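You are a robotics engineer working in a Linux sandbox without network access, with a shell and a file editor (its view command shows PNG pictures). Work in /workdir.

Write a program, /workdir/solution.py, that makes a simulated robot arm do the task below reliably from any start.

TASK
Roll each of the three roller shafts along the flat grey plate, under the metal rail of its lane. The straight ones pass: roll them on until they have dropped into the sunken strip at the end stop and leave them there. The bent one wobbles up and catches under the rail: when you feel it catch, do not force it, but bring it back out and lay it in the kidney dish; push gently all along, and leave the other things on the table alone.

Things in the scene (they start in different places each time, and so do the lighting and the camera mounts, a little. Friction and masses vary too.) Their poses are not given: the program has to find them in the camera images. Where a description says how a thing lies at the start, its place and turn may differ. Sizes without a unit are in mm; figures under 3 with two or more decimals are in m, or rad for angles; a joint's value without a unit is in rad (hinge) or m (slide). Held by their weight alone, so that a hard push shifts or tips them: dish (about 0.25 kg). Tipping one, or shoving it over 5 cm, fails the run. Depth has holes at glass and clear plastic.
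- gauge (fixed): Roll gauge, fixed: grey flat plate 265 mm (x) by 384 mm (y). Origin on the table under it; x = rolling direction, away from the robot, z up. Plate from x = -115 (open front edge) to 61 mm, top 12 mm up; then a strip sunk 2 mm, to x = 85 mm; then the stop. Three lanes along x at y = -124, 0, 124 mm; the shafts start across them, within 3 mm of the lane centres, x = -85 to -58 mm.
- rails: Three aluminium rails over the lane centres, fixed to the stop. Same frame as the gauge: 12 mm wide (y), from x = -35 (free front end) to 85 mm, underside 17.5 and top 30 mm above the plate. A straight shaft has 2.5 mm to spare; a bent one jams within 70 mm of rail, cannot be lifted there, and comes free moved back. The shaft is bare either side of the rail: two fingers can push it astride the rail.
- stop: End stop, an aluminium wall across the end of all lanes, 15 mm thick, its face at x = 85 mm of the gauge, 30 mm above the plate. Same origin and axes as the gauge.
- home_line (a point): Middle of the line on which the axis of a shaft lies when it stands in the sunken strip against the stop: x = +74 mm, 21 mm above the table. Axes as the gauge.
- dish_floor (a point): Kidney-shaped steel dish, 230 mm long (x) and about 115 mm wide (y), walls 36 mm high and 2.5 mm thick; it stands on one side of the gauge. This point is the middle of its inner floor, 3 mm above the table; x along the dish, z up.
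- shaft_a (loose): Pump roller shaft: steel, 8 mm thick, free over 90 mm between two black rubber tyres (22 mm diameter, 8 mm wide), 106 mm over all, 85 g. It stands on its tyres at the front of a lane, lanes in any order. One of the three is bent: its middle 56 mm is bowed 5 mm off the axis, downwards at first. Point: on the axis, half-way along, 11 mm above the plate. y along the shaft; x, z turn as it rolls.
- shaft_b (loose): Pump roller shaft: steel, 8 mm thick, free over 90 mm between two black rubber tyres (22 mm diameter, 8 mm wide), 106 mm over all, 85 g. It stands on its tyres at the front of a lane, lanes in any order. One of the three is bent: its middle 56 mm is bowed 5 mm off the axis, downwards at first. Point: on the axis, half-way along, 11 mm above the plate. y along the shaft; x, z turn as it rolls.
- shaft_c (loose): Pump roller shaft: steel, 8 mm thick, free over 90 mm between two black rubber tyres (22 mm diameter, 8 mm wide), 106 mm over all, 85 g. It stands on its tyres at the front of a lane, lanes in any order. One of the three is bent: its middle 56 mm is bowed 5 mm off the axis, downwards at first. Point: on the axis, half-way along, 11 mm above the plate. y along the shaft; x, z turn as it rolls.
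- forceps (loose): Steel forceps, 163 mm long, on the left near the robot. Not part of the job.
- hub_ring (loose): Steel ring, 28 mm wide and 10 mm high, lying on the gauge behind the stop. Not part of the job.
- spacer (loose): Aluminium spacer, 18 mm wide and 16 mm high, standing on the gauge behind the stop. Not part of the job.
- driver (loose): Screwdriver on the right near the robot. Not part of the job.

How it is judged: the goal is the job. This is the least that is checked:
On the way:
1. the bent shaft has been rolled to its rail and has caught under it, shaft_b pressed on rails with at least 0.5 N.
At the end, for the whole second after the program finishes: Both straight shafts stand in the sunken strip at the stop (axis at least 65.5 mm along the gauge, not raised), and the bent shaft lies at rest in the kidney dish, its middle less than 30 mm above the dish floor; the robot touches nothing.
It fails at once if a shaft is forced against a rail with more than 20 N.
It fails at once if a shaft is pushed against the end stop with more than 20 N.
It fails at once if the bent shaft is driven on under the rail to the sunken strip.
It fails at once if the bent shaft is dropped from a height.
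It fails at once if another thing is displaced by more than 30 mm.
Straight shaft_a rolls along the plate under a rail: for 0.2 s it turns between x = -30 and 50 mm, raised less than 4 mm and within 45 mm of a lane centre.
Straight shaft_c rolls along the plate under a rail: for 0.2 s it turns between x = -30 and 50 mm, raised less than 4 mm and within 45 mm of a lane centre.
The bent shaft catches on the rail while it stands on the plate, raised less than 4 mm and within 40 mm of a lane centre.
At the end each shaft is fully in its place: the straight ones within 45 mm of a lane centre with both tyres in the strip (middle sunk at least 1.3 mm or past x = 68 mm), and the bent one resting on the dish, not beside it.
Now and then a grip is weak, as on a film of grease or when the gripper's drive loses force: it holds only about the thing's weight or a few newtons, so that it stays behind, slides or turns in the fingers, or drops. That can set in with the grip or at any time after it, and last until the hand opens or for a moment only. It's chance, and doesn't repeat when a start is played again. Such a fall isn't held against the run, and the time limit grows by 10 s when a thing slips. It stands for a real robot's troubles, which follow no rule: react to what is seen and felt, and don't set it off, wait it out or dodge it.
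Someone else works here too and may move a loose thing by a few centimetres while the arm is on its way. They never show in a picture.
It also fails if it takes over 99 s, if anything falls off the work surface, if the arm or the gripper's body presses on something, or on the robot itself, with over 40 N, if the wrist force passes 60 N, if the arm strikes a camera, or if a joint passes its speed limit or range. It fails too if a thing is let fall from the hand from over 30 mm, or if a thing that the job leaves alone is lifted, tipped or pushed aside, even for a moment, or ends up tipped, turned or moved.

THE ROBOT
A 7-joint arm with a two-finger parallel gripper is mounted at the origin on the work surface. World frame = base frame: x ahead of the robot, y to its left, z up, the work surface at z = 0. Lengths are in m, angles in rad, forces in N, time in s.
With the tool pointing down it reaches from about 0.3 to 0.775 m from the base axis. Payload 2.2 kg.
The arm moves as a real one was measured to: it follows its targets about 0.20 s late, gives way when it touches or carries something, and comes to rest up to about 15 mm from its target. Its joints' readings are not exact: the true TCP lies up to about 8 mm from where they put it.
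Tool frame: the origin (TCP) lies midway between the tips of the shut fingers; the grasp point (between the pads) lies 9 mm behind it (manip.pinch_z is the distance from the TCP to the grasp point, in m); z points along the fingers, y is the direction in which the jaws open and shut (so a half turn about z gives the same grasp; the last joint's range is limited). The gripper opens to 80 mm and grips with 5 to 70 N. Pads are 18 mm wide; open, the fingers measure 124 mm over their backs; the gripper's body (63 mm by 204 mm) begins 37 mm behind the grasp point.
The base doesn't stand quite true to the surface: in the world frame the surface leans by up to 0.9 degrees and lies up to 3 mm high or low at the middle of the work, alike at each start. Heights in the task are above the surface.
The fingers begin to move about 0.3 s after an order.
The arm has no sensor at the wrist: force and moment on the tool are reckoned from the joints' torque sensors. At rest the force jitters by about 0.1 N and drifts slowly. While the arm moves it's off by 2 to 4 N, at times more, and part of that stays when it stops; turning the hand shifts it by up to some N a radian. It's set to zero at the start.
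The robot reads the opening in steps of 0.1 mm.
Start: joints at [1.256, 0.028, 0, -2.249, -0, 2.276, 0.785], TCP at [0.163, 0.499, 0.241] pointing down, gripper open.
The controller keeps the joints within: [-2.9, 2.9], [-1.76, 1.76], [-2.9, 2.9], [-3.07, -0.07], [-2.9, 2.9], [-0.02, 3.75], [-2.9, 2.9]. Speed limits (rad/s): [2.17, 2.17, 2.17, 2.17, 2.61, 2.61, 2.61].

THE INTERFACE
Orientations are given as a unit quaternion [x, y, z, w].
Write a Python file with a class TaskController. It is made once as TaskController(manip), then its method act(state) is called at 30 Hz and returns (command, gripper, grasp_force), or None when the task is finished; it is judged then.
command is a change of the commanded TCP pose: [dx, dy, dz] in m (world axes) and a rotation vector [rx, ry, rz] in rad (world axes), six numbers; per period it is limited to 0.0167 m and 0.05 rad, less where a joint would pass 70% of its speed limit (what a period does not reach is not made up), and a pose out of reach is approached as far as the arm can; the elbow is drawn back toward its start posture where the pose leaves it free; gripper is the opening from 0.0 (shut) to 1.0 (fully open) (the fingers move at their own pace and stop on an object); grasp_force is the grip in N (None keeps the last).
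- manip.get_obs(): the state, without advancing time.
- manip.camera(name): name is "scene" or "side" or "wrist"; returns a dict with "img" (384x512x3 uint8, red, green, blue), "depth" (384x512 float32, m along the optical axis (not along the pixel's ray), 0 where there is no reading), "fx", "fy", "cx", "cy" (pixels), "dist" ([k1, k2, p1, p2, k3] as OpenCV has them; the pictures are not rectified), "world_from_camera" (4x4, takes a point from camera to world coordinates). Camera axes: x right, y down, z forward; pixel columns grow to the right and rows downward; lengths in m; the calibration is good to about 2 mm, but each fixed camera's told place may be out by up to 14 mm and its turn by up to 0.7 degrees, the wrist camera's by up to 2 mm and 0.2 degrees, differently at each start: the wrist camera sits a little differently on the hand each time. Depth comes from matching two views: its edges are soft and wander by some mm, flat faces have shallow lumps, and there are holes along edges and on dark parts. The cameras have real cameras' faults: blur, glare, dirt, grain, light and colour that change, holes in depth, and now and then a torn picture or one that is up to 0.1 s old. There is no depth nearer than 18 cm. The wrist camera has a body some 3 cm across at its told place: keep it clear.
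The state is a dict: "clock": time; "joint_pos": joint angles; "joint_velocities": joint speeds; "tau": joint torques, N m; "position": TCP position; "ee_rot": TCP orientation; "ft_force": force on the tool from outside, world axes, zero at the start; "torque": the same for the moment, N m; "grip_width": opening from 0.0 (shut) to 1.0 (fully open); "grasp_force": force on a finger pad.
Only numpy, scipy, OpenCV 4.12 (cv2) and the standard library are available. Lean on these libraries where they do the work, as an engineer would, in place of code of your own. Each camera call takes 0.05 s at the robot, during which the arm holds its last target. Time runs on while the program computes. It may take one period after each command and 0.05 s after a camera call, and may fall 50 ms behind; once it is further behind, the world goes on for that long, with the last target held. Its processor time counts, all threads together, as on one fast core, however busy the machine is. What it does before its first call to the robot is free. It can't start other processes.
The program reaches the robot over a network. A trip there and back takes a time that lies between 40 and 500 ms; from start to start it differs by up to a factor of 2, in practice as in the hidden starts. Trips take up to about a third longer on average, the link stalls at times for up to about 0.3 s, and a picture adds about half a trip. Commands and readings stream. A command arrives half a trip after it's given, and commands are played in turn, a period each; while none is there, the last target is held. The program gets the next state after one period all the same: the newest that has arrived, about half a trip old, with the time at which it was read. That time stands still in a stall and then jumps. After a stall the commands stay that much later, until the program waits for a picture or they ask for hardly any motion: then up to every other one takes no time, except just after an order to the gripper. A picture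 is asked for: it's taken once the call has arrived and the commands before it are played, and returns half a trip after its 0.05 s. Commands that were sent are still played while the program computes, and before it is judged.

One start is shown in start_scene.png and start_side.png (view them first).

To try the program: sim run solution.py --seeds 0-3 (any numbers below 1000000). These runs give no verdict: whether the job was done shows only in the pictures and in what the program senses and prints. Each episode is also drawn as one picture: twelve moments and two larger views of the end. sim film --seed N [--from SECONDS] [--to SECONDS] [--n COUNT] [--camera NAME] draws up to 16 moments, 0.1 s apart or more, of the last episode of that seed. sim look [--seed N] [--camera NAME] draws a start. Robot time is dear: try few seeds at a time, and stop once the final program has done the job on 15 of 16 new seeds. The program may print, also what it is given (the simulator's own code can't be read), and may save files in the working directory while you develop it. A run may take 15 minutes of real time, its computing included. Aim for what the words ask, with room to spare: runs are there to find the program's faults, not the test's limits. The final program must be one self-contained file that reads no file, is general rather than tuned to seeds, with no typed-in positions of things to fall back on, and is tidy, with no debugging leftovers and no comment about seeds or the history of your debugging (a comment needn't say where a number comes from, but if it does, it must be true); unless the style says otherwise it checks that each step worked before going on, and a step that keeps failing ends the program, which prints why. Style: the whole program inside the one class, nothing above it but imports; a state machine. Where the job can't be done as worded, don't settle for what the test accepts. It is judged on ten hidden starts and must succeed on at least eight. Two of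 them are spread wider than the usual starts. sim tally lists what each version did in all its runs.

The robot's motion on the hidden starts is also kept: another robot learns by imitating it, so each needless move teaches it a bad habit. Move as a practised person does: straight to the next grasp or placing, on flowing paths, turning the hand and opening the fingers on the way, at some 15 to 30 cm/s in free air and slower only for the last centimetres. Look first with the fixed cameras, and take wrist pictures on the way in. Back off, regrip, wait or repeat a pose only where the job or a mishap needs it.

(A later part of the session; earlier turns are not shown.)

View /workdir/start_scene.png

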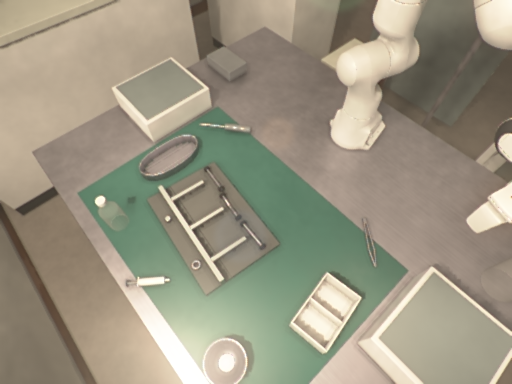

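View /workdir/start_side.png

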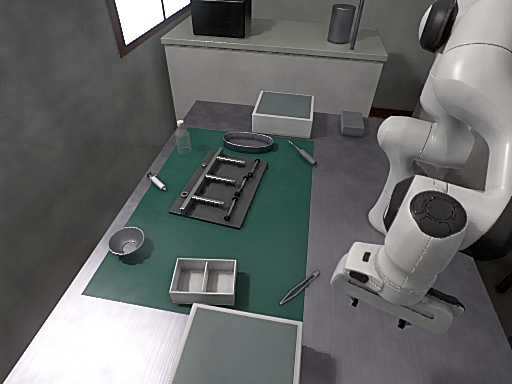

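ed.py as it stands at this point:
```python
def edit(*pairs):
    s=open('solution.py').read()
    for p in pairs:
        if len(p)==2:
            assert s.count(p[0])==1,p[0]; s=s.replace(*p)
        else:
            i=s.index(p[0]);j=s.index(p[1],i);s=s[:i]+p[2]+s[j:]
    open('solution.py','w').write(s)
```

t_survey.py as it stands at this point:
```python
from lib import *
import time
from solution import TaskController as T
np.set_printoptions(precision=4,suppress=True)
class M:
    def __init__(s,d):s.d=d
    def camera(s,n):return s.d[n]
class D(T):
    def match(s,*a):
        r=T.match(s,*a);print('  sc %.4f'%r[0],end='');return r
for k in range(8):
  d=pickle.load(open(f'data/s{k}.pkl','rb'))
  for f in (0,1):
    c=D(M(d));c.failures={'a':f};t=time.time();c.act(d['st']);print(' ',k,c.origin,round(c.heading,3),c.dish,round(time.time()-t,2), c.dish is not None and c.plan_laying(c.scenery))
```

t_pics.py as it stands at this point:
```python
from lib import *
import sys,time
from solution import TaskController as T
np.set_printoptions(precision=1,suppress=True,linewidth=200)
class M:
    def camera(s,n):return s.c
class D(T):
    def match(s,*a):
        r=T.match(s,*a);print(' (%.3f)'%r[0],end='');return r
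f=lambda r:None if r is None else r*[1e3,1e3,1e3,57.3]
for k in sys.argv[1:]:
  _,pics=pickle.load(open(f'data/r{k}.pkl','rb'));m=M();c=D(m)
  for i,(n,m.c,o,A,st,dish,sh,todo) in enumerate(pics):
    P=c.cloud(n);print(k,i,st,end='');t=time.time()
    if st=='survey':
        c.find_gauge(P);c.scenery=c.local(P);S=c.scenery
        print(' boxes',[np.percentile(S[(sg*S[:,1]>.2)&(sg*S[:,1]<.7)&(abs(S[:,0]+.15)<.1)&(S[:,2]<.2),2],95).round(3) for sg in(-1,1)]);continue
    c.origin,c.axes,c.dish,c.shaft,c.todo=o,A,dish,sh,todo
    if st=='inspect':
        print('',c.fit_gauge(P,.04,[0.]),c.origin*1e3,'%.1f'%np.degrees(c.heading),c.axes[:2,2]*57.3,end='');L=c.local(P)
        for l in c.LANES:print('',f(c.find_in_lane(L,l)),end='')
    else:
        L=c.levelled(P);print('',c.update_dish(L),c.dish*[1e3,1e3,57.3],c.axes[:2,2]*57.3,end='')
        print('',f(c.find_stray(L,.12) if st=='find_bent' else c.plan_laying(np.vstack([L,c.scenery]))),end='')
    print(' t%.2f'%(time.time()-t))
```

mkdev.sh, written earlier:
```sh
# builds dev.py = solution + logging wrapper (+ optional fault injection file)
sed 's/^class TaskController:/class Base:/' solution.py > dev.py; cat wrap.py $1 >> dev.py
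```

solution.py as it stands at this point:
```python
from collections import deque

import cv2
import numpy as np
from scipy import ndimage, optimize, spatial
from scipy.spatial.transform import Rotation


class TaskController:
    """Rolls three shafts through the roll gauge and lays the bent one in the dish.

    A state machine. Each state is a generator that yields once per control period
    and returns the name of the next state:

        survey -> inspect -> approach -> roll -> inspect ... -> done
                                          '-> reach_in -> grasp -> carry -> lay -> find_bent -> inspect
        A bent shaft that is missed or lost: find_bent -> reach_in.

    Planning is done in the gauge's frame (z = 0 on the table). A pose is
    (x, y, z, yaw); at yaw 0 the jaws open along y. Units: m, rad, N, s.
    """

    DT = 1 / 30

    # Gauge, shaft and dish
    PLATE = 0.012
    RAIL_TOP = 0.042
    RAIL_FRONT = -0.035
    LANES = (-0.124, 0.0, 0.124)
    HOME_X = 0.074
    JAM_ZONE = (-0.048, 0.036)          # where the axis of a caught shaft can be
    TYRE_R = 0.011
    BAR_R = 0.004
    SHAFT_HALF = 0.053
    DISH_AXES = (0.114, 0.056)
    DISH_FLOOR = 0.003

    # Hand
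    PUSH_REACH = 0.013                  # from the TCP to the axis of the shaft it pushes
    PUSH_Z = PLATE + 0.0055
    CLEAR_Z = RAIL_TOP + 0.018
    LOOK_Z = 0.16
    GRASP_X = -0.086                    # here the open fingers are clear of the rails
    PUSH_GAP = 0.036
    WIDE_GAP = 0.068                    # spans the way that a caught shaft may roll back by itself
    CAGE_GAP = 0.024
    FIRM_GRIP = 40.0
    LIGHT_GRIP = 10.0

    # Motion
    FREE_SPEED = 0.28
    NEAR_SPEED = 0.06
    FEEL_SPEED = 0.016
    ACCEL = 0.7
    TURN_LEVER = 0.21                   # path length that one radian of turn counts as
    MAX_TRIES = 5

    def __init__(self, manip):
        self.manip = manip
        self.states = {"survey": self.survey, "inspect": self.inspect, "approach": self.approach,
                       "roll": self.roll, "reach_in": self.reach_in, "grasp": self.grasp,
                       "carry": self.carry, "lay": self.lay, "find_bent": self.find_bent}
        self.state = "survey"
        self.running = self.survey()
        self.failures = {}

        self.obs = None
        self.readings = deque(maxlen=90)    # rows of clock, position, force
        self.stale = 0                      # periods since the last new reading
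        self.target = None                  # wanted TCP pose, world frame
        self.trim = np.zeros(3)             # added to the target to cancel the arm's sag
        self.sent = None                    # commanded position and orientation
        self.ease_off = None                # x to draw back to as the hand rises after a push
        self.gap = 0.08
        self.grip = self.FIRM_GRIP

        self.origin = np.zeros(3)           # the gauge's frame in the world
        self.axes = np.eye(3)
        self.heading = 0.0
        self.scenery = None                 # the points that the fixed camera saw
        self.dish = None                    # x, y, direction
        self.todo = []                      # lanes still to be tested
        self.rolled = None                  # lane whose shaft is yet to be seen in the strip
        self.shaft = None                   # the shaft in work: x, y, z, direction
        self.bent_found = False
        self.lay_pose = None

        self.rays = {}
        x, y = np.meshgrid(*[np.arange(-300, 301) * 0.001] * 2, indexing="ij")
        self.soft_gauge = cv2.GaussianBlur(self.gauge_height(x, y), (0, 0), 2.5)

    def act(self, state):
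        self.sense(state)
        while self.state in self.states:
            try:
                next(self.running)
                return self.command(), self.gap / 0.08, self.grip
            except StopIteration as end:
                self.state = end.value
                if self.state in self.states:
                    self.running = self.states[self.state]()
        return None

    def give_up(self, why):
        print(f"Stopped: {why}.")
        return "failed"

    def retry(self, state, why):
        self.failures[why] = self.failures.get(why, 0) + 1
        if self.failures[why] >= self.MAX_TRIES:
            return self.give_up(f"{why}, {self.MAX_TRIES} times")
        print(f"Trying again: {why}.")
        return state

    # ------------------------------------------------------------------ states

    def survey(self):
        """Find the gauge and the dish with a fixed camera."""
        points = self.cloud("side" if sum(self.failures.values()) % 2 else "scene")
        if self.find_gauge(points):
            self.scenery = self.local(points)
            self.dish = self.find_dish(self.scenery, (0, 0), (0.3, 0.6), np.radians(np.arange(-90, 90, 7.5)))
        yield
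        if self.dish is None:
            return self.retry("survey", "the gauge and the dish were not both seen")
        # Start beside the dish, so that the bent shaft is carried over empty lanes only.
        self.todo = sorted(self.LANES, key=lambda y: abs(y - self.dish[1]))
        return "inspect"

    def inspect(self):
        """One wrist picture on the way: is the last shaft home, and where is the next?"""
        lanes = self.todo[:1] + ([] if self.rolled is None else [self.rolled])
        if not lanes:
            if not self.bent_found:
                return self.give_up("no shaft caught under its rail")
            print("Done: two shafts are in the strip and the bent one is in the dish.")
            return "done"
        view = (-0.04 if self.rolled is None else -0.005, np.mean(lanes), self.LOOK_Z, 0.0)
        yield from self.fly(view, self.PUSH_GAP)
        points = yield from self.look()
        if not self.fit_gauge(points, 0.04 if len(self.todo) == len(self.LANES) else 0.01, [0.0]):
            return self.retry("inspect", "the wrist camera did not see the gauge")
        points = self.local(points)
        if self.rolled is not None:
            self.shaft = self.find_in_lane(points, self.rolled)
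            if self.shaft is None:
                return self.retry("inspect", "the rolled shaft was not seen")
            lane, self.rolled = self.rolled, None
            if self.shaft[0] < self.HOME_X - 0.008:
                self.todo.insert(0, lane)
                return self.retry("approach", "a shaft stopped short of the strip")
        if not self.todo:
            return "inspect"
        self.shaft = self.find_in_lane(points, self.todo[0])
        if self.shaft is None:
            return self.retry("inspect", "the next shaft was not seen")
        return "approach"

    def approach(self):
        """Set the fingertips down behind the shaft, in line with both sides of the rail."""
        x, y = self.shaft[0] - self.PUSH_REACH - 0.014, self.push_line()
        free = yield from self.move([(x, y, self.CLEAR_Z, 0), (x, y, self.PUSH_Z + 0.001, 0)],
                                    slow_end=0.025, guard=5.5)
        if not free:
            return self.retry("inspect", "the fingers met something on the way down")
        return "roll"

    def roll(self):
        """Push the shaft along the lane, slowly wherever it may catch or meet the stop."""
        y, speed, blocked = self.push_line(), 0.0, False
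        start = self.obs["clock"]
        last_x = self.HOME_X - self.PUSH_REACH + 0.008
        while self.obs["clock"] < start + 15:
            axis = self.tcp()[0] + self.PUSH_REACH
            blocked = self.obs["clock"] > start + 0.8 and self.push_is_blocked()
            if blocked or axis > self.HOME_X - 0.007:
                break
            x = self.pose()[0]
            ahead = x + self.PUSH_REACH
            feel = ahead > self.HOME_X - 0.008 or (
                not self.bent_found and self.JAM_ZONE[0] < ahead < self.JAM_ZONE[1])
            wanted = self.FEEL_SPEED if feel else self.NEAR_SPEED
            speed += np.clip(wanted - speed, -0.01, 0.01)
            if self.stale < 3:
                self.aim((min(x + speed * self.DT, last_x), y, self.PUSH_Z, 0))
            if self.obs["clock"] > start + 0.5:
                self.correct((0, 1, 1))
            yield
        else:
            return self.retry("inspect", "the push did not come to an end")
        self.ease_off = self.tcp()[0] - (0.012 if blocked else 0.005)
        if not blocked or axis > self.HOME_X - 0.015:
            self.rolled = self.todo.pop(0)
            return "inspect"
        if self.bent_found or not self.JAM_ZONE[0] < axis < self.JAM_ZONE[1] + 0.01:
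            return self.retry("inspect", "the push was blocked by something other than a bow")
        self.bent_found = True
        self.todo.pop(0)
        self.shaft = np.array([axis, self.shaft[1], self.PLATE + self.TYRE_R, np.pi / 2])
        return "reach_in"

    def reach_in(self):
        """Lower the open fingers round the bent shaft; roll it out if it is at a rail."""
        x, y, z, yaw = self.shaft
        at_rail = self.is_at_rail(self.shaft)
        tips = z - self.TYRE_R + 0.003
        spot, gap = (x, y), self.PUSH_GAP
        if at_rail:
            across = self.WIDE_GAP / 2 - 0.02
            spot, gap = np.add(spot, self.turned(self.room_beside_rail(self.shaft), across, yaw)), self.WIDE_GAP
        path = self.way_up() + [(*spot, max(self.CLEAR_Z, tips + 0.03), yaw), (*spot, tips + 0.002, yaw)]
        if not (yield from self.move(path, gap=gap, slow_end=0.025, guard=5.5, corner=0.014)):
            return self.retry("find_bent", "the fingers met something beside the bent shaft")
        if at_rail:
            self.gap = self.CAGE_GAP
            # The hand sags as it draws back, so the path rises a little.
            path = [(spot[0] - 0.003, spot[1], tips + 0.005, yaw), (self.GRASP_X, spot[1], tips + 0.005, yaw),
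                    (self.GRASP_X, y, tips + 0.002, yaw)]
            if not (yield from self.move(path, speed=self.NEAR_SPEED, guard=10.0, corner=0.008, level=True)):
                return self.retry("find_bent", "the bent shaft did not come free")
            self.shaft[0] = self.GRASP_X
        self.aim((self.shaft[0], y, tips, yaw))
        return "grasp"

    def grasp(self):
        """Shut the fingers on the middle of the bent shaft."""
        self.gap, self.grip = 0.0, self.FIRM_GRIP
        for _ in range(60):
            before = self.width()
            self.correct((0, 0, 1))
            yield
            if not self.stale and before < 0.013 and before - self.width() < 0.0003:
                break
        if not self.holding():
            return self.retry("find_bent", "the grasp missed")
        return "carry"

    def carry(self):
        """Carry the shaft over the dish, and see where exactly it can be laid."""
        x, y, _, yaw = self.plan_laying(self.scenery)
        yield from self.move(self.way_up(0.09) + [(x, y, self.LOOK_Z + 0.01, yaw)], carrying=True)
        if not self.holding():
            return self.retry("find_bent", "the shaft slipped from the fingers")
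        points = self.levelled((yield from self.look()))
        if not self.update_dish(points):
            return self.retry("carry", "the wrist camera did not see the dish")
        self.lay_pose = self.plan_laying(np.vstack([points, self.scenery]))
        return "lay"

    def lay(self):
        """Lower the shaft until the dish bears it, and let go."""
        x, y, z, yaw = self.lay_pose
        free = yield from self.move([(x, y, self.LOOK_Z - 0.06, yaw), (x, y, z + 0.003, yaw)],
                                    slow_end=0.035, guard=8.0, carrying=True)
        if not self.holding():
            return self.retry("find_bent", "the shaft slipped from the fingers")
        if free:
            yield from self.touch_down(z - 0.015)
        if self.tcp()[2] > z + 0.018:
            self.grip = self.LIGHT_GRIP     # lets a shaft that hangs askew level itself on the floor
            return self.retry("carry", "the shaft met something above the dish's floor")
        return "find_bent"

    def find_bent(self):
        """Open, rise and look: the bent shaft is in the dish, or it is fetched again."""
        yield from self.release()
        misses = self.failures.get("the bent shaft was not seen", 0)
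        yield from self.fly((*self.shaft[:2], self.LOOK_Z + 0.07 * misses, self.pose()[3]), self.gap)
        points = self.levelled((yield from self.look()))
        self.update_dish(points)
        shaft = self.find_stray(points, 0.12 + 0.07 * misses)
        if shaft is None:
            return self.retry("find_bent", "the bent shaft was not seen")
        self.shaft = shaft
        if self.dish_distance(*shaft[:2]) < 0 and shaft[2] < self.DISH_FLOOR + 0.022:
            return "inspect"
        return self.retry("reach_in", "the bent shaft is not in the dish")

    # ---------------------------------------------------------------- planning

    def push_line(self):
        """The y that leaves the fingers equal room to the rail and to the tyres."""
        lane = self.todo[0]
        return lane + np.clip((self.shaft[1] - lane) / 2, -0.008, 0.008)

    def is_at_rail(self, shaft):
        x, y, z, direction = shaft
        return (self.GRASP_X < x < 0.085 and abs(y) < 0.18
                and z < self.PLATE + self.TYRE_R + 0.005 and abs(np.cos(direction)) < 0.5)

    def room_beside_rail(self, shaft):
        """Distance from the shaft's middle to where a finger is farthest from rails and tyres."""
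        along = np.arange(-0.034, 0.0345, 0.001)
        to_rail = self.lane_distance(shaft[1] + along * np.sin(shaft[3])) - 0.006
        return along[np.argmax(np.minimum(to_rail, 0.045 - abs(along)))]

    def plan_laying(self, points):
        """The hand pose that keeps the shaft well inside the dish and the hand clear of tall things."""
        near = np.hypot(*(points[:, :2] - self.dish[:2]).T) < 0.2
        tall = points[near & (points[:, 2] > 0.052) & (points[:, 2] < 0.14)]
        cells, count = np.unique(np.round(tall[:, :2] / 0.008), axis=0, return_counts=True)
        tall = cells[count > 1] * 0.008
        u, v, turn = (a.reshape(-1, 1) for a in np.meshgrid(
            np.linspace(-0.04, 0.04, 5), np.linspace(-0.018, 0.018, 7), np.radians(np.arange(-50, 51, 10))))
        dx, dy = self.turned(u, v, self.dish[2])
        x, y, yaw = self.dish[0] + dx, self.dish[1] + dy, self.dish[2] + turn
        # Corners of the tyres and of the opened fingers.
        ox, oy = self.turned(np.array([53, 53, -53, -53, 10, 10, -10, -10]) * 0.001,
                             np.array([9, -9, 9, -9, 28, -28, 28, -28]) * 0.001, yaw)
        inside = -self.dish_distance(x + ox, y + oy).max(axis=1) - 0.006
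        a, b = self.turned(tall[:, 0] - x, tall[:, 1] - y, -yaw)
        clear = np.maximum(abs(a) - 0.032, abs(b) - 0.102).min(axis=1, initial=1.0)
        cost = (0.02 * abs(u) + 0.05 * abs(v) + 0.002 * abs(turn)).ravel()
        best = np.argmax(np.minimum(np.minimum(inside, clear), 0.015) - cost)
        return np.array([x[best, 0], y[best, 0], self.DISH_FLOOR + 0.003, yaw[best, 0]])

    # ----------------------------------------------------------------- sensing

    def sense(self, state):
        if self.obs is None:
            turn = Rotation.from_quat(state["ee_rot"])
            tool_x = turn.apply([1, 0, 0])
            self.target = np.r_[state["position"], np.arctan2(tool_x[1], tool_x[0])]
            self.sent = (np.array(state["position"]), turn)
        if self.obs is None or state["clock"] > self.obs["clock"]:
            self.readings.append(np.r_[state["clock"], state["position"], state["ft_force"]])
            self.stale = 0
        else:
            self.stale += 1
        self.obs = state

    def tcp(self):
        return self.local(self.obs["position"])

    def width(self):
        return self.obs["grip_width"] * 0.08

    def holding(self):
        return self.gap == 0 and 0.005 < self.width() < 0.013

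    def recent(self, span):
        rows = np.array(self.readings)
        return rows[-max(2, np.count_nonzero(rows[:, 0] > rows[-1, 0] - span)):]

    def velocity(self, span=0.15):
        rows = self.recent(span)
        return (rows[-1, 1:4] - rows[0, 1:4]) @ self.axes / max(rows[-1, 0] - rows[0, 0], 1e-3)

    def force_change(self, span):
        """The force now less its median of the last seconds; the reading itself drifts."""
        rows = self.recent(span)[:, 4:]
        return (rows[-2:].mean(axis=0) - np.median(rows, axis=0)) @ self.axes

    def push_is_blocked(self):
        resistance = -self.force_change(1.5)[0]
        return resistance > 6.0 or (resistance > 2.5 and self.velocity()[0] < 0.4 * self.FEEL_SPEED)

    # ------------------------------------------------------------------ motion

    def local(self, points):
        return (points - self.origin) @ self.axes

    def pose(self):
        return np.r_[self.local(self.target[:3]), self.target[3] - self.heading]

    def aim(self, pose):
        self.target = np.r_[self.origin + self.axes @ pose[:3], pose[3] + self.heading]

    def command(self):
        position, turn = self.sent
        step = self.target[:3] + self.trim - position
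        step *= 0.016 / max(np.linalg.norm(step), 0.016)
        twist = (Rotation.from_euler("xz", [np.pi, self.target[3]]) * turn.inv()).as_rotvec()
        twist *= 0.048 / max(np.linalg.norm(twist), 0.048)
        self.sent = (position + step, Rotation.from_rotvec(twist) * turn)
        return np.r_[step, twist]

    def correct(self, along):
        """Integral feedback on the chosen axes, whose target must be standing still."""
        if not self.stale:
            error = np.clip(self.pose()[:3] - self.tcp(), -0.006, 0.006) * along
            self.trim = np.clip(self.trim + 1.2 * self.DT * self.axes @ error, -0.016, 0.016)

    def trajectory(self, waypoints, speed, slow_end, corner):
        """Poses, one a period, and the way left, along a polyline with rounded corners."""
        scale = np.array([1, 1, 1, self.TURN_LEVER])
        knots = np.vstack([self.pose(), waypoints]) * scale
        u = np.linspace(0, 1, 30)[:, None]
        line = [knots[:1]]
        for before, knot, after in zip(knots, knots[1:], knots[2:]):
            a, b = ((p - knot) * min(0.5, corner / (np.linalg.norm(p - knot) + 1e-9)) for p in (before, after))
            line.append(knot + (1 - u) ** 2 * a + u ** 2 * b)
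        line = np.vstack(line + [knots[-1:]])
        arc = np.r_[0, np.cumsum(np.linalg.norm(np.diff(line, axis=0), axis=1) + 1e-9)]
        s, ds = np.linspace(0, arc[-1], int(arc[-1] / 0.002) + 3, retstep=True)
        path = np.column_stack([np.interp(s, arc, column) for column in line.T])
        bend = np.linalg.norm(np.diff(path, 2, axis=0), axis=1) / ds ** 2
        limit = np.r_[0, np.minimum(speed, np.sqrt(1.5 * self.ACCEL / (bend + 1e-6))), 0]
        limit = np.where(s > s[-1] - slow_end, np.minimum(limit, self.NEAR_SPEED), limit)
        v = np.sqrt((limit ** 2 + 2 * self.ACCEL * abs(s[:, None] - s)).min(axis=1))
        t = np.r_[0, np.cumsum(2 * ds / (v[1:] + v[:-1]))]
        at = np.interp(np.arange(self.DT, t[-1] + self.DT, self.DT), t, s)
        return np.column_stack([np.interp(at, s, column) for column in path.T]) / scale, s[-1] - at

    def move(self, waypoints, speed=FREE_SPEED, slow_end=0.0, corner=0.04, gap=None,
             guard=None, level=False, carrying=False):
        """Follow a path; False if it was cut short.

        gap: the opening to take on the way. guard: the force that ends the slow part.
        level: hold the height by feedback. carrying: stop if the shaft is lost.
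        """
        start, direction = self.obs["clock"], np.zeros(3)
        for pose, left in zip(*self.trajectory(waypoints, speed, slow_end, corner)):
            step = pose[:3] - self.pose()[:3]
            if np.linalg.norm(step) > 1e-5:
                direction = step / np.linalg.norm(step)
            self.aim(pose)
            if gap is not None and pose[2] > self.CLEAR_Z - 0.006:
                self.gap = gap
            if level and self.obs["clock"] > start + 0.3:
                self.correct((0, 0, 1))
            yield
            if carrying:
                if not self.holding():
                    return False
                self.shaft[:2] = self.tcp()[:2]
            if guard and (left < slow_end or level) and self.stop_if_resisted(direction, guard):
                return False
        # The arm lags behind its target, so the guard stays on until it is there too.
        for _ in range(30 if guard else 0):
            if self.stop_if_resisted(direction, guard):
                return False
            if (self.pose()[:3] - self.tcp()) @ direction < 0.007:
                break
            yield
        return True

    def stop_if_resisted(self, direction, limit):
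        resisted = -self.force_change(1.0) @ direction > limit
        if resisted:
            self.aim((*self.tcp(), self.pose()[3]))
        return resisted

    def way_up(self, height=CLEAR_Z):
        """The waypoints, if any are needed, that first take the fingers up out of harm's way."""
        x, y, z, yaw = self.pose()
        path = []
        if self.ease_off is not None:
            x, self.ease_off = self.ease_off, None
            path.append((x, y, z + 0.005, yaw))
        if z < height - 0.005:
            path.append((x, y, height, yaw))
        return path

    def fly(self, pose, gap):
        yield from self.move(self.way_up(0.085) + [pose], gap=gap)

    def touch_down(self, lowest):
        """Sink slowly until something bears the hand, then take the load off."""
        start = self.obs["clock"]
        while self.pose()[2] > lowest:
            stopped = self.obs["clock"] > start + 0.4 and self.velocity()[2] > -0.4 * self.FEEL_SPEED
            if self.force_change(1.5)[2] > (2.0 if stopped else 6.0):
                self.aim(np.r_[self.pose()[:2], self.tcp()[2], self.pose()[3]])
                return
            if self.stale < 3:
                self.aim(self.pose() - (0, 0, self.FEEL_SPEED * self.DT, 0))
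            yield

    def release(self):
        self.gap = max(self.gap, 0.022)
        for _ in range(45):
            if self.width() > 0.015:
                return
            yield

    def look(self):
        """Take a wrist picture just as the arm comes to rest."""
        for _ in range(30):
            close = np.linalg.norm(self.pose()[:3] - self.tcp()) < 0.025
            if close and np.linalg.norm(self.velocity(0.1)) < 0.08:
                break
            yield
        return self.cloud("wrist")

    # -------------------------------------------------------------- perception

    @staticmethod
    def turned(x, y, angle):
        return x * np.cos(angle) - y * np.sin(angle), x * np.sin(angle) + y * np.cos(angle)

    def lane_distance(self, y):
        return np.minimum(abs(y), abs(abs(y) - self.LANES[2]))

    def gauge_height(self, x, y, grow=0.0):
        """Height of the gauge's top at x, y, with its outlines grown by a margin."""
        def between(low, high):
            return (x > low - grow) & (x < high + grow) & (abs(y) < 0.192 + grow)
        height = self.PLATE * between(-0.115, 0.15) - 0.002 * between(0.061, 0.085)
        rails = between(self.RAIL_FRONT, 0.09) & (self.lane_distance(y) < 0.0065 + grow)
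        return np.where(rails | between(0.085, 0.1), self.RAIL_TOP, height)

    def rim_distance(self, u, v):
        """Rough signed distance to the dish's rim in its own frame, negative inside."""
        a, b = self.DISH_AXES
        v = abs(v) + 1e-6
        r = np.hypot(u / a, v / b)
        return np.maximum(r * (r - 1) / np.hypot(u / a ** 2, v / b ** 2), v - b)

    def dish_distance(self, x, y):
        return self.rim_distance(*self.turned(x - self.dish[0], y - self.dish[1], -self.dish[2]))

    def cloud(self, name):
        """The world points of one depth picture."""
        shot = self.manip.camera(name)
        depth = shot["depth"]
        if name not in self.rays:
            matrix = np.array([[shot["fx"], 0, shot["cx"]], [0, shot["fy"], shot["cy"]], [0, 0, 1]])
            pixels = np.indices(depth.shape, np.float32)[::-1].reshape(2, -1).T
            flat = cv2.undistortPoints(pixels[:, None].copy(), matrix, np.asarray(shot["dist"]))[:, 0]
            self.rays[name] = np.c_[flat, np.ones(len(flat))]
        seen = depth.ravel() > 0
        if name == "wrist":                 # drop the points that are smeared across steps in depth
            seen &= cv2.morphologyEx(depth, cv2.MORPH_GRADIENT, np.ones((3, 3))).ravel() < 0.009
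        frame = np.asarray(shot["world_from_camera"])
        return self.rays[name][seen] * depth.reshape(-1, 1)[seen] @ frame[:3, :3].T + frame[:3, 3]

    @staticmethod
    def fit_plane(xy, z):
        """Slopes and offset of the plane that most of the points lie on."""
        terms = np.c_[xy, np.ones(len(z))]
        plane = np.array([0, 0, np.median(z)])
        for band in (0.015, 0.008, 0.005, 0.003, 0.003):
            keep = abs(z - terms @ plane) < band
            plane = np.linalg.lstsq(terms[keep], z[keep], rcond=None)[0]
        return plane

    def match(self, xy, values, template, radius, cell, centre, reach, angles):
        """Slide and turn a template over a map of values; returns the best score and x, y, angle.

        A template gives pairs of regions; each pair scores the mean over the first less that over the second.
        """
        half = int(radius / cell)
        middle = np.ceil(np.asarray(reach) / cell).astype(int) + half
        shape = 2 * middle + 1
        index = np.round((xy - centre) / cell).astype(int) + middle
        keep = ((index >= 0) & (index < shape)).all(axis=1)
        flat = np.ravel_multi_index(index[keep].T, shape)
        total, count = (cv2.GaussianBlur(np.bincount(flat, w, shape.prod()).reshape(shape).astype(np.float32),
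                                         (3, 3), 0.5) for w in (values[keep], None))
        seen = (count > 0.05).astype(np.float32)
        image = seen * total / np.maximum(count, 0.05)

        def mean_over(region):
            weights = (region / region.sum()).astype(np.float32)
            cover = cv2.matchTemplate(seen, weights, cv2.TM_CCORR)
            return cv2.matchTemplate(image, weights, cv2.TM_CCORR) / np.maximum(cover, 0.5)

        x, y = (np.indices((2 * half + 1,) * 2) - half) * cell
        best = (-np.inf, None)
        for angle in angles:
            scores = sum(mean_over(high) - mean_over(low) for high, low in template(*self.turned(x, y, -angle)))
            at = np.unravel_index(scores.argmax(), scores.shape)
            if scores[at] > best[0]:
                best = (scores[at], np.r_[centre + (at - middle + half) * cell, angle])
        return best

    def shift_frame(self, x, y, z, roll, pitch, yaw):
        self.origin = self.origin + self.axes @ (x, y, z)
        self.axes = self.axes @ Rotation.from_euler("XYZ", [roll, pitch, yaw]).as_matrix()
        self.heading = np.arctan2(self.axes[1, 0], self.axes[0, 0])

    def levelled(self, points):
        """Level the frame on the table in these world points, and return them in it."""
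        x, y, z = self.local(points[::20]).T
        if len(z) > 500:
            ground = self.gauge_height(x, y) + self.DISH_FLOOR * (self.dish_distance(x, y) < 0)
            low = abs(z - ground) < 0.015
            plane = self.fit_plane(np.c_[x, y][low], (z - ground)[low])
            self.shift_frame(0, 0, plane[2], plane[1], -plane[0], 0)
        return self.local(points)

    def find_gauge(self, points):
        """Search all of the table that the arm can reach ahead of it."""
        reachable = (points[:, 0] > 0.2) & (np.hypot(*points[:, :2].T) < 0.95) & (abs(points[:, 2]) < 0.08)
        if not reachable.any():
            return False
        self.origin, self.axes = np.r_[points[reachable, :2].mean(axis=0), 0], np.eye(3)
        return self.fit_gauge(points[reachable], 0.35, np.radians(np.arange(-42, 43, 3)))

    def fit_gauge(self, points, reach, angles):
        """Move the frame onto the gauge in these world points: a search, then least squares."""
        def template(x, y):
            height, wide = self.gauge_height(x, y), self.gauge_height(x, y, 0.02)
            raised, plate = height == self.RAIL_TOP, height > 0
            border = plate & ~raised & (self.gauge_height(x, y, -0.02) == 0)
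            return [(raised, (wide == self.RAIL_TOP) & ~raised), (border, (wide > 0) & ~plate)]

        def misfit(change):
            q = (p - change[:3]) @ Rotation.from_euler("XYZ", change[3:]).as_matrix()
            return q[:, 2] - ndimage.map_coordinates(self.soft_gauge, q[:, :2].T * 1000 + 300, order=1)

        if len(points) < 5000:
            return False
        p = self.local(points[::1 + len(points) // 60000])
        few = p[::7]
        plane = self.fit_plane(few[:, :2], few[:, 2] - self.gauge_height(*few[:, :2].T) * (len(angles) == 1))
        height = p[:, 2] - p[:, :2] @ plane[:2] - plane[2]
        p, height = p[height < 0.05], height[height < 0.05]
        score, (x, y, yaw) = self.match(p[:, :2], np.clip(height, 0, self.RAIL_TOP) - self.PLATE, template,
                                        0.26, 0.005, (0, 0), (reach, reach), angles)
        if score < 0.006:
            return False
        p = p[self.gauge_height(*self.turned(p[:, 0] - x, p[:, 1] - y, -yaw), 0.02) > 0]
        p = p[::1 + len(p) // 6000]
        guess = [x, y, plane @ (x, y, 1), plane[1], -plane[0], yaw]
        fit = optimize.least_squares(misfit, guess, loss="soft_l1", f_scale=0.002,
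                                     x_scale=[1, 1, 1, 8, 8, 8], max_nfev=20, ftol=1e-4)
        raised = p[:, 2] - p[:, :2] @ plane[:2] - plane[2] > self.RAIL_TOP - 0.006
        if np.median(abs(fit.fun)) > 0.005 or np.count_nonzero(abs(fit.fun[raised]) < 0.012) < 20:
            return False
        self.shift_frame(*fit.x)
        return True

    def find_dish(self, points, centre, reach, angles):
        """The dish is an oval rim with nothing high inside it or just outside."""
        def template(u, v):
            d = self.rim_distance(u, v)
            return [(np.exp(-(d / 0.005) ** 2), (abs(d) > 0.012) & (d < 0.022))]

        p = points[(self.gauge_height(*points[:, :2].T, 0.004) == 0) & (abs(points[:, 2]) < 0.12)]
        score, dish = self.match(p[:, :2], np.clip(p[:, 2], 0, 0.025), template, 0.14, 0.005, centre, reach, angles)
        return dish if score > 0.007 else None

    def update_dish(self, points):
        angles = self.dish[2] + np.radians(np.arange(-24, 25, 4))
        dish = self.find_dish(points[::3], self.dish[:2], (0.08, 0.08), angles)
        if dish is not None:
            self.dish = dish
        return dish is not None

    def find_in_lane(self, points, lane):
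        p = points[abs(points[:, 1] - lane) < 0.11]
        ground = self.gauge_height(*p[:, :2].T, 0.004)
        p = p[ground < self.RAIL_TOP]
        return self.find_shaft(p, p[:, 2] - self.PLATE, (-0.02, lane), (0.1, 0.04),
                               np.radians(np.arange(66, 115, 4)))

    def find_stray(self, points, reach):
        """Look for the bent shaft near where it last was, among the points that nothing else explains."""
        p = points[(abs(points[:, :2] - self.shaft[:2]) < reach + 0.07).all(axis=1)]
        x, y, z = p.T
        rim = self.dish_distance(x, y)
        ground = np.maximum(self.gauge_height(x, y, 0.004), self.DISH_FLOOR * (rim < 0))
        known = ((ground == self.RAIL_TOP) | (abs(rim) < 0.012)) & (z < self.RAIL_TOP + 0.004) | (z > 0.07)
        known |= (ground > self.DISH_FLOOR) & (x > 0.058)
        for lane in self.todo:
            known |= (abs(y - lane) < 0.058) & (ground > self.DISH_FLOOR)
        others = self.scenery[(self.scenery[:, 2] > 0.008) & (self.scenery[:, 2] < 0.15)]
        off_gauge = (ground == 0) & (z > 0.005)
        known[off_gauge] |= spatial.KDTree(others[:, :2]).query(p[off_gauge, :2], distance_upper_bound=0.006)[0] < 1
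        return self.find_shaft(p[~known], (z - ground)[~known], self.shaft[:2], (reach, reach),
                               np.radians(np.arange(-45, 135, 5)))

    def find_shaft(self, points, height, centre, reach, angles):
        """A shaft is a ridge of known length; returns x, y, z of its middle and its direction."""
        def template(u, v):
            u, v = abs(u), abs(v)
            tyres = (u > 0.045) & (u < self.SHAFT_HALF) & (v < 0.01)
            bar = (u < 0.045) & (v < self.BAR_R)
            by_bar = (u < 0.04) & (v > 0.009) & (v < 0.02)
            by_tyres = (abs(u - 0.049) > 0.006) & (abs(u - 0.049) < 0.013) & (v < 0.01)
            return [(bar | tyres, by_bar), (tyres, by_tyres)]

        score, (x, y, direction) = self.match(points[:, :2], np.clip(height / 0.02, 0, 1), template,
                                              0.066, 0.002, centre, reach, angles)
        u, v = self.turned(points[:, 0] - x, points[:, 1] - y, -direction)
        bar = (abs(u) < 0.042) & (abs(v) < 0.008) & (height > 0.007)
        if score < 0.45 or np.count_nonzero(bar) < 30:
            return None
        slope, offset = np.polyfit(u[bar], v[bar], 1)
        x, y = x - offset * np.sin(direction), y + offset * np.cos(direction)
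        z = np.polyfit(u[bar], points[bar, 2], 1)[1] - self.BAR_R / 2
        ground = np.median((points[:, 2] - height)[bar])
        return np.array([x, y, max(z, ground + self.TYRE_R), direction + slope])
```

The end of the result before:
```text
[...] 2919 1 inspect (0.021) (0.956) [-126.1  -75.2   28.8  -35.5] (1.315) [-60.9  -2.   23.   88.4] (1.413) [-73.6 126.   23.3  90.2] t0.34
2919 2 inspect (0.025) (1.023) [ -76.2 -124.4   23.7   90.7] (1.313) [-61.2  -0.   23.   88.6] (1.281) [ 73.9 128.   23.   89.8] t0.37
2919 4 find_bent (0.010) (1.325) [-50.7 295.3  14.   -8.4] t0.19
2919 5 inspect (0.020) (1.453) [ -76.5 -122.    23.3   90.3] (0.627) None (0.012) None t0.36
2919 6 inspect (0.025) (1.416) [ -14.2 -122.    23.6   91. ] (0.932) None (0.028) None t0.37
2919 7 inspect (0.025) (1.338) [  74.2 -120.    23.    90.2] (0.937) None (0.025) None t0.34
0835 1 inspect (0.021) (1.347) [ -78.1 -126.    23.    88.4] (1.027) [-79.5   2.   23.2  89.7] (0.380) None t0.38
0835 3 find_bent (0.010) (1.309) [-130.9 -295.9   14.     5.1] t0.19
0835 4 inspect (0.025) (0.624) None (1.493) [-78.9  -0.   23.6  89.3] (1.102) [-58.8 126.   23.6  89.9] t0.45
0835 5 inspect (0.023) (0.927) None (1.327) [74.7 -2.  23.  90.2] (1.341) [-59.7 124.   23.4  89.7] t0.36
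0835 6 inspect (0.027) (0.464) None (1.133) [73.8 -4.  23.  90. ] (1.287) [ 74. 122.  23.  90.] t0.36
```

```bash
cd /workdir; python3 - <<'E'
from ed import edit
edit(("PLATE + 0.0055","PLATE + 0.004"),
("    TURN_LEVER","    PUSH_RISE = 0.055                   # the hand rides this much high per m/s of a push\n    PULL_SAG = 0.006                    # and this much low as it draws back\n    TURN_LEVER"),
("else -0.005","else -0.02"),
("(x, y, self.PUSH_Z + 0.001, 0)","(x, y, self.PUSH_Z, 0)"),
("    def roll(","    def reach_in",'''    def roll(self):
        """Push the shaft along the lane, slowly wherever it may catch or meet the stop."""
        y, speed, start = self.push_line(), 0.0, self.obs["clock"]
        while True:
            elapsed = self.obs["clock"] - start
            axis = self.tcp()[0] + self.PUSH_REACH
            blocked = elapsed > 0.8 and self.push_is_blocked()
            riding = elapsed > 0.8 and self.tcp()[2] > self.PUSH_Z + 0.007
            if blocked or riding or elapsed > 15 or axis > self.HOME_X - 0.006:
                break
            ahead = self.pose()[0] + self.PUSH_REACH
            may_catch = not self.bent_found and self.JAM_ZONE[0] < ahead < self.JAM_ZONE[1]
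            wanted = self.FEEL_SPEED if may_catch or ahead > self.HOME_X - 0.008 else self.NEAR_SPEED
            change = np.clip(wanted - speed, -0.01, 0.01)
            speed += change
            self.trim[2] -= self.PUSH_RISE * change
            if self.stale < 3:              # no pushing blind while the link stalls
                ahead = min(ahead + speed * self.DT, self.HOME_X + 0.014)
                self.aim((ahead - self.PUSH_REACH, y, self.PUSH_Z, 0))
            if elapsed > 0.3:
                self.correct((0, 1, 1))
            yield
        self.ease_off = self.tcp()[0] - (0.012 if blocked else 0.005)
        if axis > self.HOME_X - 0.015:
            self.rolled = self.todo.pop(0)
            return "inspect"
        # A caught shaft pushes back; the plate, or a shaft under the fingertips, pushes up.
        back, _, up = self.force_change(1.5) * (-1, 1, 1)
        if riding or not blocked or up > back + 1.0:
            return self.retry("inspect", "the fingers did not push the shaft cleanly")
        if self.bent_found or not self.JAM_ZONE[0] - 0.004 < axis < self.JAM_ZONE[1] + 0.01:
            return self.retry("inspect", "the push was blocked by something other than a bow")
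        self.bent_found = True
        self.todo.pop(0)
        self.shaft = np.array([axis, self.shaft[1], self.PLATE + self.TYRE_R, np.pi / 2])
        return "reach_in"

'''),
("            # The hand sags as","            if not (yield",'''            self.trim[2] += self.PULL_SAG
            path = [(self.GRASP_X, spot[1], tips, yaw), (self.GRASP_X, y, tips, yaw)]
'''),
("(*spot, tips + 0.002, yaw)]","(*spot, tips, yaw)]"),
('''            if level and self.obs["clock"] > start + 0.3:
''','''            if not level:
                self.trim *= 0.9
            elif self.obs["clock"] > start + 0.3:
'''),
("-0.016, 0.016)","-0.012, 0.012)"),
('''                break
            yield
        return True
''','''                break
            self.correct(abs(direction) < 0.1)
            yield
        return True
'''),
("                self.aim(self.pose() - (0, 0, self.FEEL_SPEED * self.DT, 0))\n","                self.aim(self.pose() - (0, 0, self.FEEL_SPEED * self.DT, 0))\n"),
("def mean_over(region):","def mean_over(region, least_cover):"),("np.maximum(cover, 0.5)","np.maximum(cover, least_cover)"),
("sum(mean_over(high) - mean_over(low) for high, low in template(*self.turned(x, y, -angle)))","sum(mean_over(high, 0.6) - mean_over(low, 0.1)\n                         for high, low in template(*self.turned(x, y, -angle)))"),
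("        p = p[ground < self.RAIL_TOP]","        p = p[(ground < self.RAIL_TOP) & (p[:, 2] < self.RAIL_TOP - 0.003)]"),
("score < 0.45 or np.count_nonzero(bar) < 30","score < 0.7 or min(np.count_nonzero(u[bar] * side > 0.01) for side in (-1, 1)) < 10"),
("np.radians(np.arange(-50, 51, 10))","np.radians(np.arange(-60, 61, 10))"),
("        cost = (0.02","        clear -= self.extra_room\n        cost = (0.02"),
("        self.lay_pose = None\n","        self.lay_pose = None\n        self.extra_room = 0.0               # kept between hand and tall things after a knock\n"),
("            self.grip = self.LIGHT_GRIP ","            self.extra_room += 0.01\n            self.grip = self.LIGHT_GRIP "),
)
E
python3 t_survey.py | cut -c1-90 | sed -n '1~2p'
python3 t_pics.py 6380 4173 1525 9990 7818 6067 0945 2919 0835 | grep  "carry\|find_b\|^6067\|^4173" | sed -E 's/inspect (.......) True \[[^]]*\][^(]*/\1/'
sh mkdev.sh; sim run dev.py --seeds 6,7,9,10 | sed 's/ G \[.*dish/ dish/' | grep -v "survey >\|drawn\|> roll"
```

```text
  sc 0.0249  sc 0.0120  0 [ 0.6113 -0.0959  0.0043] -0.125 [-0.16  0.33  0.  ] 0.25 [-0.16
  sc 0.0266  sc 0.0125  1 [ 0.5845 -0.0495 -0.0061] 0.123 [-0.08    0.32   -0.1309] 0.22 [
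  sc 0.0246  sc 0.0140  2 [ 0.535  -0.0794 -0.0077] -0.11 [ 0.015  -0.295   0.1309] 0.23 [
  sc 0.0259  sc 0.0116  3 [ 0.6179 -0.0064 -0.0047] 0.033 [-0.17    0.335  -0.1309] 0.26 [
  sc 0.0258  sc 0.0118  4 [0.5443 0.0728 0.0107] -0.091 [-0.125   0.31    0.1309] 0.24 [-0
  sc 0.0268  sc 0.0137  5 [0.6343 0.0614 0.0025] -0.049 [-0.155 -0.385  0.   ] 0.21 [-0.15
  sc 0.0262  sc 0.0109  6 [0.6029 0.0792 0.0019] -0.079 [-0.06   0.305  0.   ] 0.29 [-0.06
  sc 0.0255  sc 0.0140  7 [ 0.5328 -0.0241  0.0049] -0.023 [ 0.04 -0.31  0.  ] 0.22 [ 0.04
6380 2 carry (0.010) True [-140.  330.    4.] [-0.5  0.1] [-140.  330.    6.    4.] t0.05
6380 3 find_bent (0.010) True [-135.  335.   -4.] [-0.5  0.1] (1.314) [-144.7  310.6   14.     3.9] t0.17
4173 0 survey (0.027) boxes [np.float64(0.102), np.float64(0.123)]
4173 1 (0.020)(0.585) None (1.289) [-67.1  -6.   23.4  89.8] (1.428) [-74.  124.   23.4  90.1] t0.41
4173 2 (0.028)(0.867) [ -74.1 -100.1   23.    88.1] (1.200) [-68.4  -2.   23.2  89.3] (1.327) [ 74.3 124.   23.   89.9] t0.48
4173 3 (0.032)(0.867) None (1.349) [74.  -2.  23.  90.1] (0.761) None t0.48
4173 4 carry (0.012) True [-60.  325.   -7.5] [-0.5  0.1] [-60.  325.    6.   -7.5] t0.05
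4173 5 find_bent (0.010) True [-55.  325.   -7.5] [-0.4  0.1] (1.342) [-50.4 323.4  14.  -15.6] t0.17
1525 2 carry (0.011) True [  35.  -300.     3.5] [-0.2  1.5] [  75.3 -303.5    6.    33.5] t0.06
1525 3 find_bent (0.010) True [  35.  -300.    -0.5] [-0.2  1.5] (1.281) [  79.8 -314.8   14.    31. ] t0.16
9990 3 carry (0.012) True [-170.   365.    -7.5] [-0.5 -0. ] [-170.   365.     6.    -7.5] t0.05
9990 4 find_bent (0.010) True [-165.   365.    -7.5] [-0.5  0. ] (1.441) [-164.9  346.9   14.    -0.8] t0.18
7818 4 carry (0.012) True [-115.   315.    11.5] [-0.4 -0. ] [-115.   315.     6.    61.5] t0.06
7818 5 find_bent (0.011) True [-115.   315.     7.5] [-0.5  0. ] (1.206) [-113.5  312.2   14.    62.3] t0.16
6067 0 survey (0.027) boxes [np.float64(0.105), np.float64(0.124)]
6067 1 (0.019)(1.415) [ -71.2 -120.    23.4   90.7] (1.078) [-79.8   4.   23.3  87.3] (0.088) None t0.36
6067 2 (0.031)(1.251) [  74.7 -118.    23.    90.4] (1.005) [-81.6   2.   23.5  88.3] (0.912) [-82.5  98.2  23.   90.7] t0.36
6067 3 (0.028)(0.938) None (1.239) [75.  -2.  23.  90.5] (0.925) [-81.  122.   23.   89.1] t0.39
6067 4 carry (0.011) True [-155. -385.    8.] [-0.1  1.4] [-155. -385.    6.    8.] t0.05
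6067 5 find_bent (0.009) True [-145. -390.    4.] [-0.1  1.4] (1.244) [-154.  -389.5   14.     7.6] t0.17
0945 2 carry (0.011) True [  45. -310.    8.] [0.  1.4] [  45. -310.    6.    8.] t0.05
0945 3 find_bent (0.010) True [  45. -310.    4.] [-0.   1.4] (1.332) [  42.6 -311.2   14.     5.4] t0.16
2919 3 carry (0.010) True [-50. 310.   0.] [-0.3  0.2] [-50. 310.   6. -10.] t0.05
2919 4 find_bent (0.010) True [-55. 315.   4.] [-0.4  0.2] (1.325) [-50.7 295.3  14.   -8.4] t0.16
0835 2 carry (0.011) True [-135. -290.    4.] [-0.1  1.5] [-135. -290.    6.    4.] t0.06
0835 3 find_bent (0.010) True [-130. -295.    0.] [-0.1  1.5] (1.309) [-130.9 -295.9   14.     5.1] t0.18
seed 6: ran (40.47 s, 0.78 s of it while the program computed)
  peaks (forces smoothed over 0.04 s; joint_speed as a share of its limit): {'wrist_N': 4.0, 'joint_speed': 0.45}
  printed:
    4.0 inspect > approach tcp [ -40.4 -121.4  159.4] dish [  40. -310.    0.] [0.023, 1.33, '[ -82.  -120.    23.    91.6]']
    10.7 roll > reach_in tcp [  -7.1 -121.9   15.8]
    15.7 reach_in > grasp tcp [ -81.5 -114.3   16.1]
    16.6 grasp > carry tcp [ -83.8 -120.8   16.1]
    19.1 carry > lay tcp [  29.6 -304.2  169.5] dish [  45. -310.    8.] [0.01]
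    21.9 lay > find_bent tcp [  41.5 -306.7    7.2]
    24.0 find_bent > inspect tcp [  48.  -307.4  159.2] dish [  40. -310.    4.] [0.01, 1.299, '[  50.4 -310.7   14.     7.5]']
    26.2 inspect > approach tcp [-37.3   1.4 150. ] dish [  40. -310.    4.] [0.023, 1.441, '[-63.9  -2.   23.5  89.5]']
    31.0 roll > inspect tcp [55.4 -1.6 16.7]
    32.5 inspect > approach tcp [-10.4  61.6 155.8] dish [  40. -310.    4.] [0.027, 1.307, '[74.9 -4.  23.  90.3]', 1.344, '[-55.6 126.   23.4  91.4]']
    37.4 roll > inspect tcp [ 55.4 124.5  16.8]
    Done: two shafts are in the strip and the bent one is in the dish.
    38.7 inspect > done tcp [ -8.7 122.5 156.4] dish [  40. -310.    4.] [0.031, 1.282, '[ 75.5 128.   23.   89.8]']
    log 0945
seed 7: ran (40.43 s, 0.74 s of it while the program computed)
  peaks (forces smoothed over 0.04 s; joint_speed as a share of its limit): {'wrist_N': 5.45, 'joint_speed': 0.48}
  printed:
    3.2 inspect > approach tcp [-59.8 118.5 157.5] dish [-60. 305.   0.] [0.021, 1.429, '[-73.9 126.   23.2  89.9]']
    12.5 roll > inspect tcp [ 55.2 125.7  16.7]
    14.2 inspect > approach tcp [ -9.9  68.9 158. ] dish [-60. 305.   0.] [0.028, 1.322, '[ 75.6 126.2  23.   89.2]', 1.378, '[-61.5  -0.   23.   88.3]']
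    17.9 roll > reach_in tcp [-52.2   0.3  16.2]
    21.9 reach_in > grasp tcp [-80.1   6.5  14.3]
    22.7 grasp > carry tcp [-82.    0.8  15.9]
    25.3 carry > lay tcp [-67.9 298.8 166.4] dish [-45. 310.   0.] [0.01]
    27.8 lay > find_bent tcp [-50.1 306.3   6.5]
    29.7 find_bent > inspect tcp [-43.7 310.  159.2] dish [-45. 310.   0.] [0.01, 1.263, '[-46.2 292.7  14.   -7.6]']
    32.2 inspect > approach tcp [ -31.6 -127.5  154.1] dish [-45. 310.   0.] [0.019, 1.391, '[ -76.6 -122.    23.2   90. ]']
    37.3 roll > inspect tcp [  55.6 -122.8   16.8]
    Done: two shafts are in the strip and the bent one is in the dish.
    38.7 inspect > done tcp [  -6.4 -122.7  157.6] dish [-45. 310.   0.] [0.028, 1.291, '[  75.5 -120.    23.    90.3]']
    log 2919
seed 9: ran (41.98 s, 0.71 s of it while the program computed)
  peaks (forces smoothed over 0.04 s; joint_speed as a share of its limit): {'wrist_N': 4.58, 'joint_speed': 0.49}; upsets: ['dish was moved 22 mm at 9.4 s']
  printed:
    3.0 inspect > approach tcp [-56.9 123.5 155.9] dish [ 80.  315.   -7.5] [0.019, 1.428, '[-62.2 126.   23.5  92.1]']
    11.7 roll > inspect tcp [ 56. 125.  16.]
    13.3 inspect > approach tcp [-10.3  68.1 157. ] dish [ 80.  315.   -7.5] [0.027, 1.31, '[ 75.3 132.   23.   89.3]', 1.338, '[-83.1  -0.   23.   87.9]']
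    17.2 roll > reach_in tcp [-57.3  -0.3  15.4]
    21.3 reach_in > grasp tcp [-80.9   7.   14.3]
    22.2 grasp > carry tcp [-83.4   0.4  15. ]
    25.1 carry > lay tcp [ 71.1 304.8 168.1] dish [ 80.  300.   -3.5] [0.01]
    28.1 lay > find_bent tcp [ 75.1 298.    5.2]
    30.1 find_bent > inspect tcp [ 81.4 300.3 158.2] dish [ 85.  305.   -7.5] [0.009, 1.307, '[ 81.6 295.7  14.   -5.3]']
    32.8 inspect > approach tcp [ -30.5 -126.4  153.6] dish [ 85.  305.   -7.5] [0.019, 1.396, '[ -82.6 -122.    23.3   90.8]']
    38.4 roll > inspect tcp [  55.5 -122.6   17.2]
    Done: two shafts are in the strip and the bent one is in the dish.
    40.0 inspect > done tcp [  -7.7 -122.2  157.2] dish [ 85.  305.   -7.5] [0.029, 1.314, '[  75.1 -118.    23.    90.2]']
    log 9672
seed 10: ran (42.05 s, 0.81 s of it while the program computed)
  peaks (forces smoothed over 0.04 s; joint_speed as a share of its limit): {'wrist_N': 7.27, 'joint_speed': 0.45}
  printed:
    4.1 inspect > approach tcp [ -50.5 -117.9  160. ] dish [  30.  -320.     7.5] [0.022, 1.358, '[ -66.9 -122.    23.    89.5]']
    8.5 roll > reach_in tcp [ -48.5 -124.    15.8]
    12.9 reach_in > grasp tcp [ -78.9 -115.8   14.7]
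    13.8 grasp > carry tcp [ -81.6 -123.7   14.5]
    16.3 carry > lay tcp [  20.  -317.2  170.2] dish [  35.  -320.    11.5] [0.009]
    19.0 lay > find_bent tcp [  30.2 -316.7    5.9]
    20.9 find_bent > inspect tcp [  37.6 -318.3  159.2] dish [  35.  -315.     7.5] [0.01, 1.327, '[  35.1 -329.6   14.    14.1]']
    23.1 inspect > approach tcp [-38.    3.9 149.9] dish [  35.  -315.     7.5] [0.023, 1.374, '[-71.1   4.   23.6  91.7]']
    28.3 roll > inspect tcp [55.9  1.8 16.8]
    29.9 inspect > approach tcp [-12.   65.5 156.2] dish [  35.  -315.     7.5] [0.025, 1.327, '[73.   6.  23.  89.6]', 1.355, '[-70.3 124.   23.3  91.2]']
    Trying again: the push was blocked by something other than a bow.
    33.2 roll > inspect tcp [-61.3 125.3  15.1]
    34.7 inspect > approach tcp [-39.7 125.3 157.4] dish [  35.  -315.     7.5] [0.023, 1.396, '[-20.7 124.1  23.9  91.2]']
    38.9 roll > inspect tcp [ 55.2 124.   16.9]
    Done: two shafts are in the strip and the bent one is in the dish.
    40.3 inspect > done tcp [ -7.9 124.9 157.8] dish [  35.  -315.     7.5] [0.032, 1.288, '[ 75.7 124.2  23.   89.8]']
    log 5014
4 run
```

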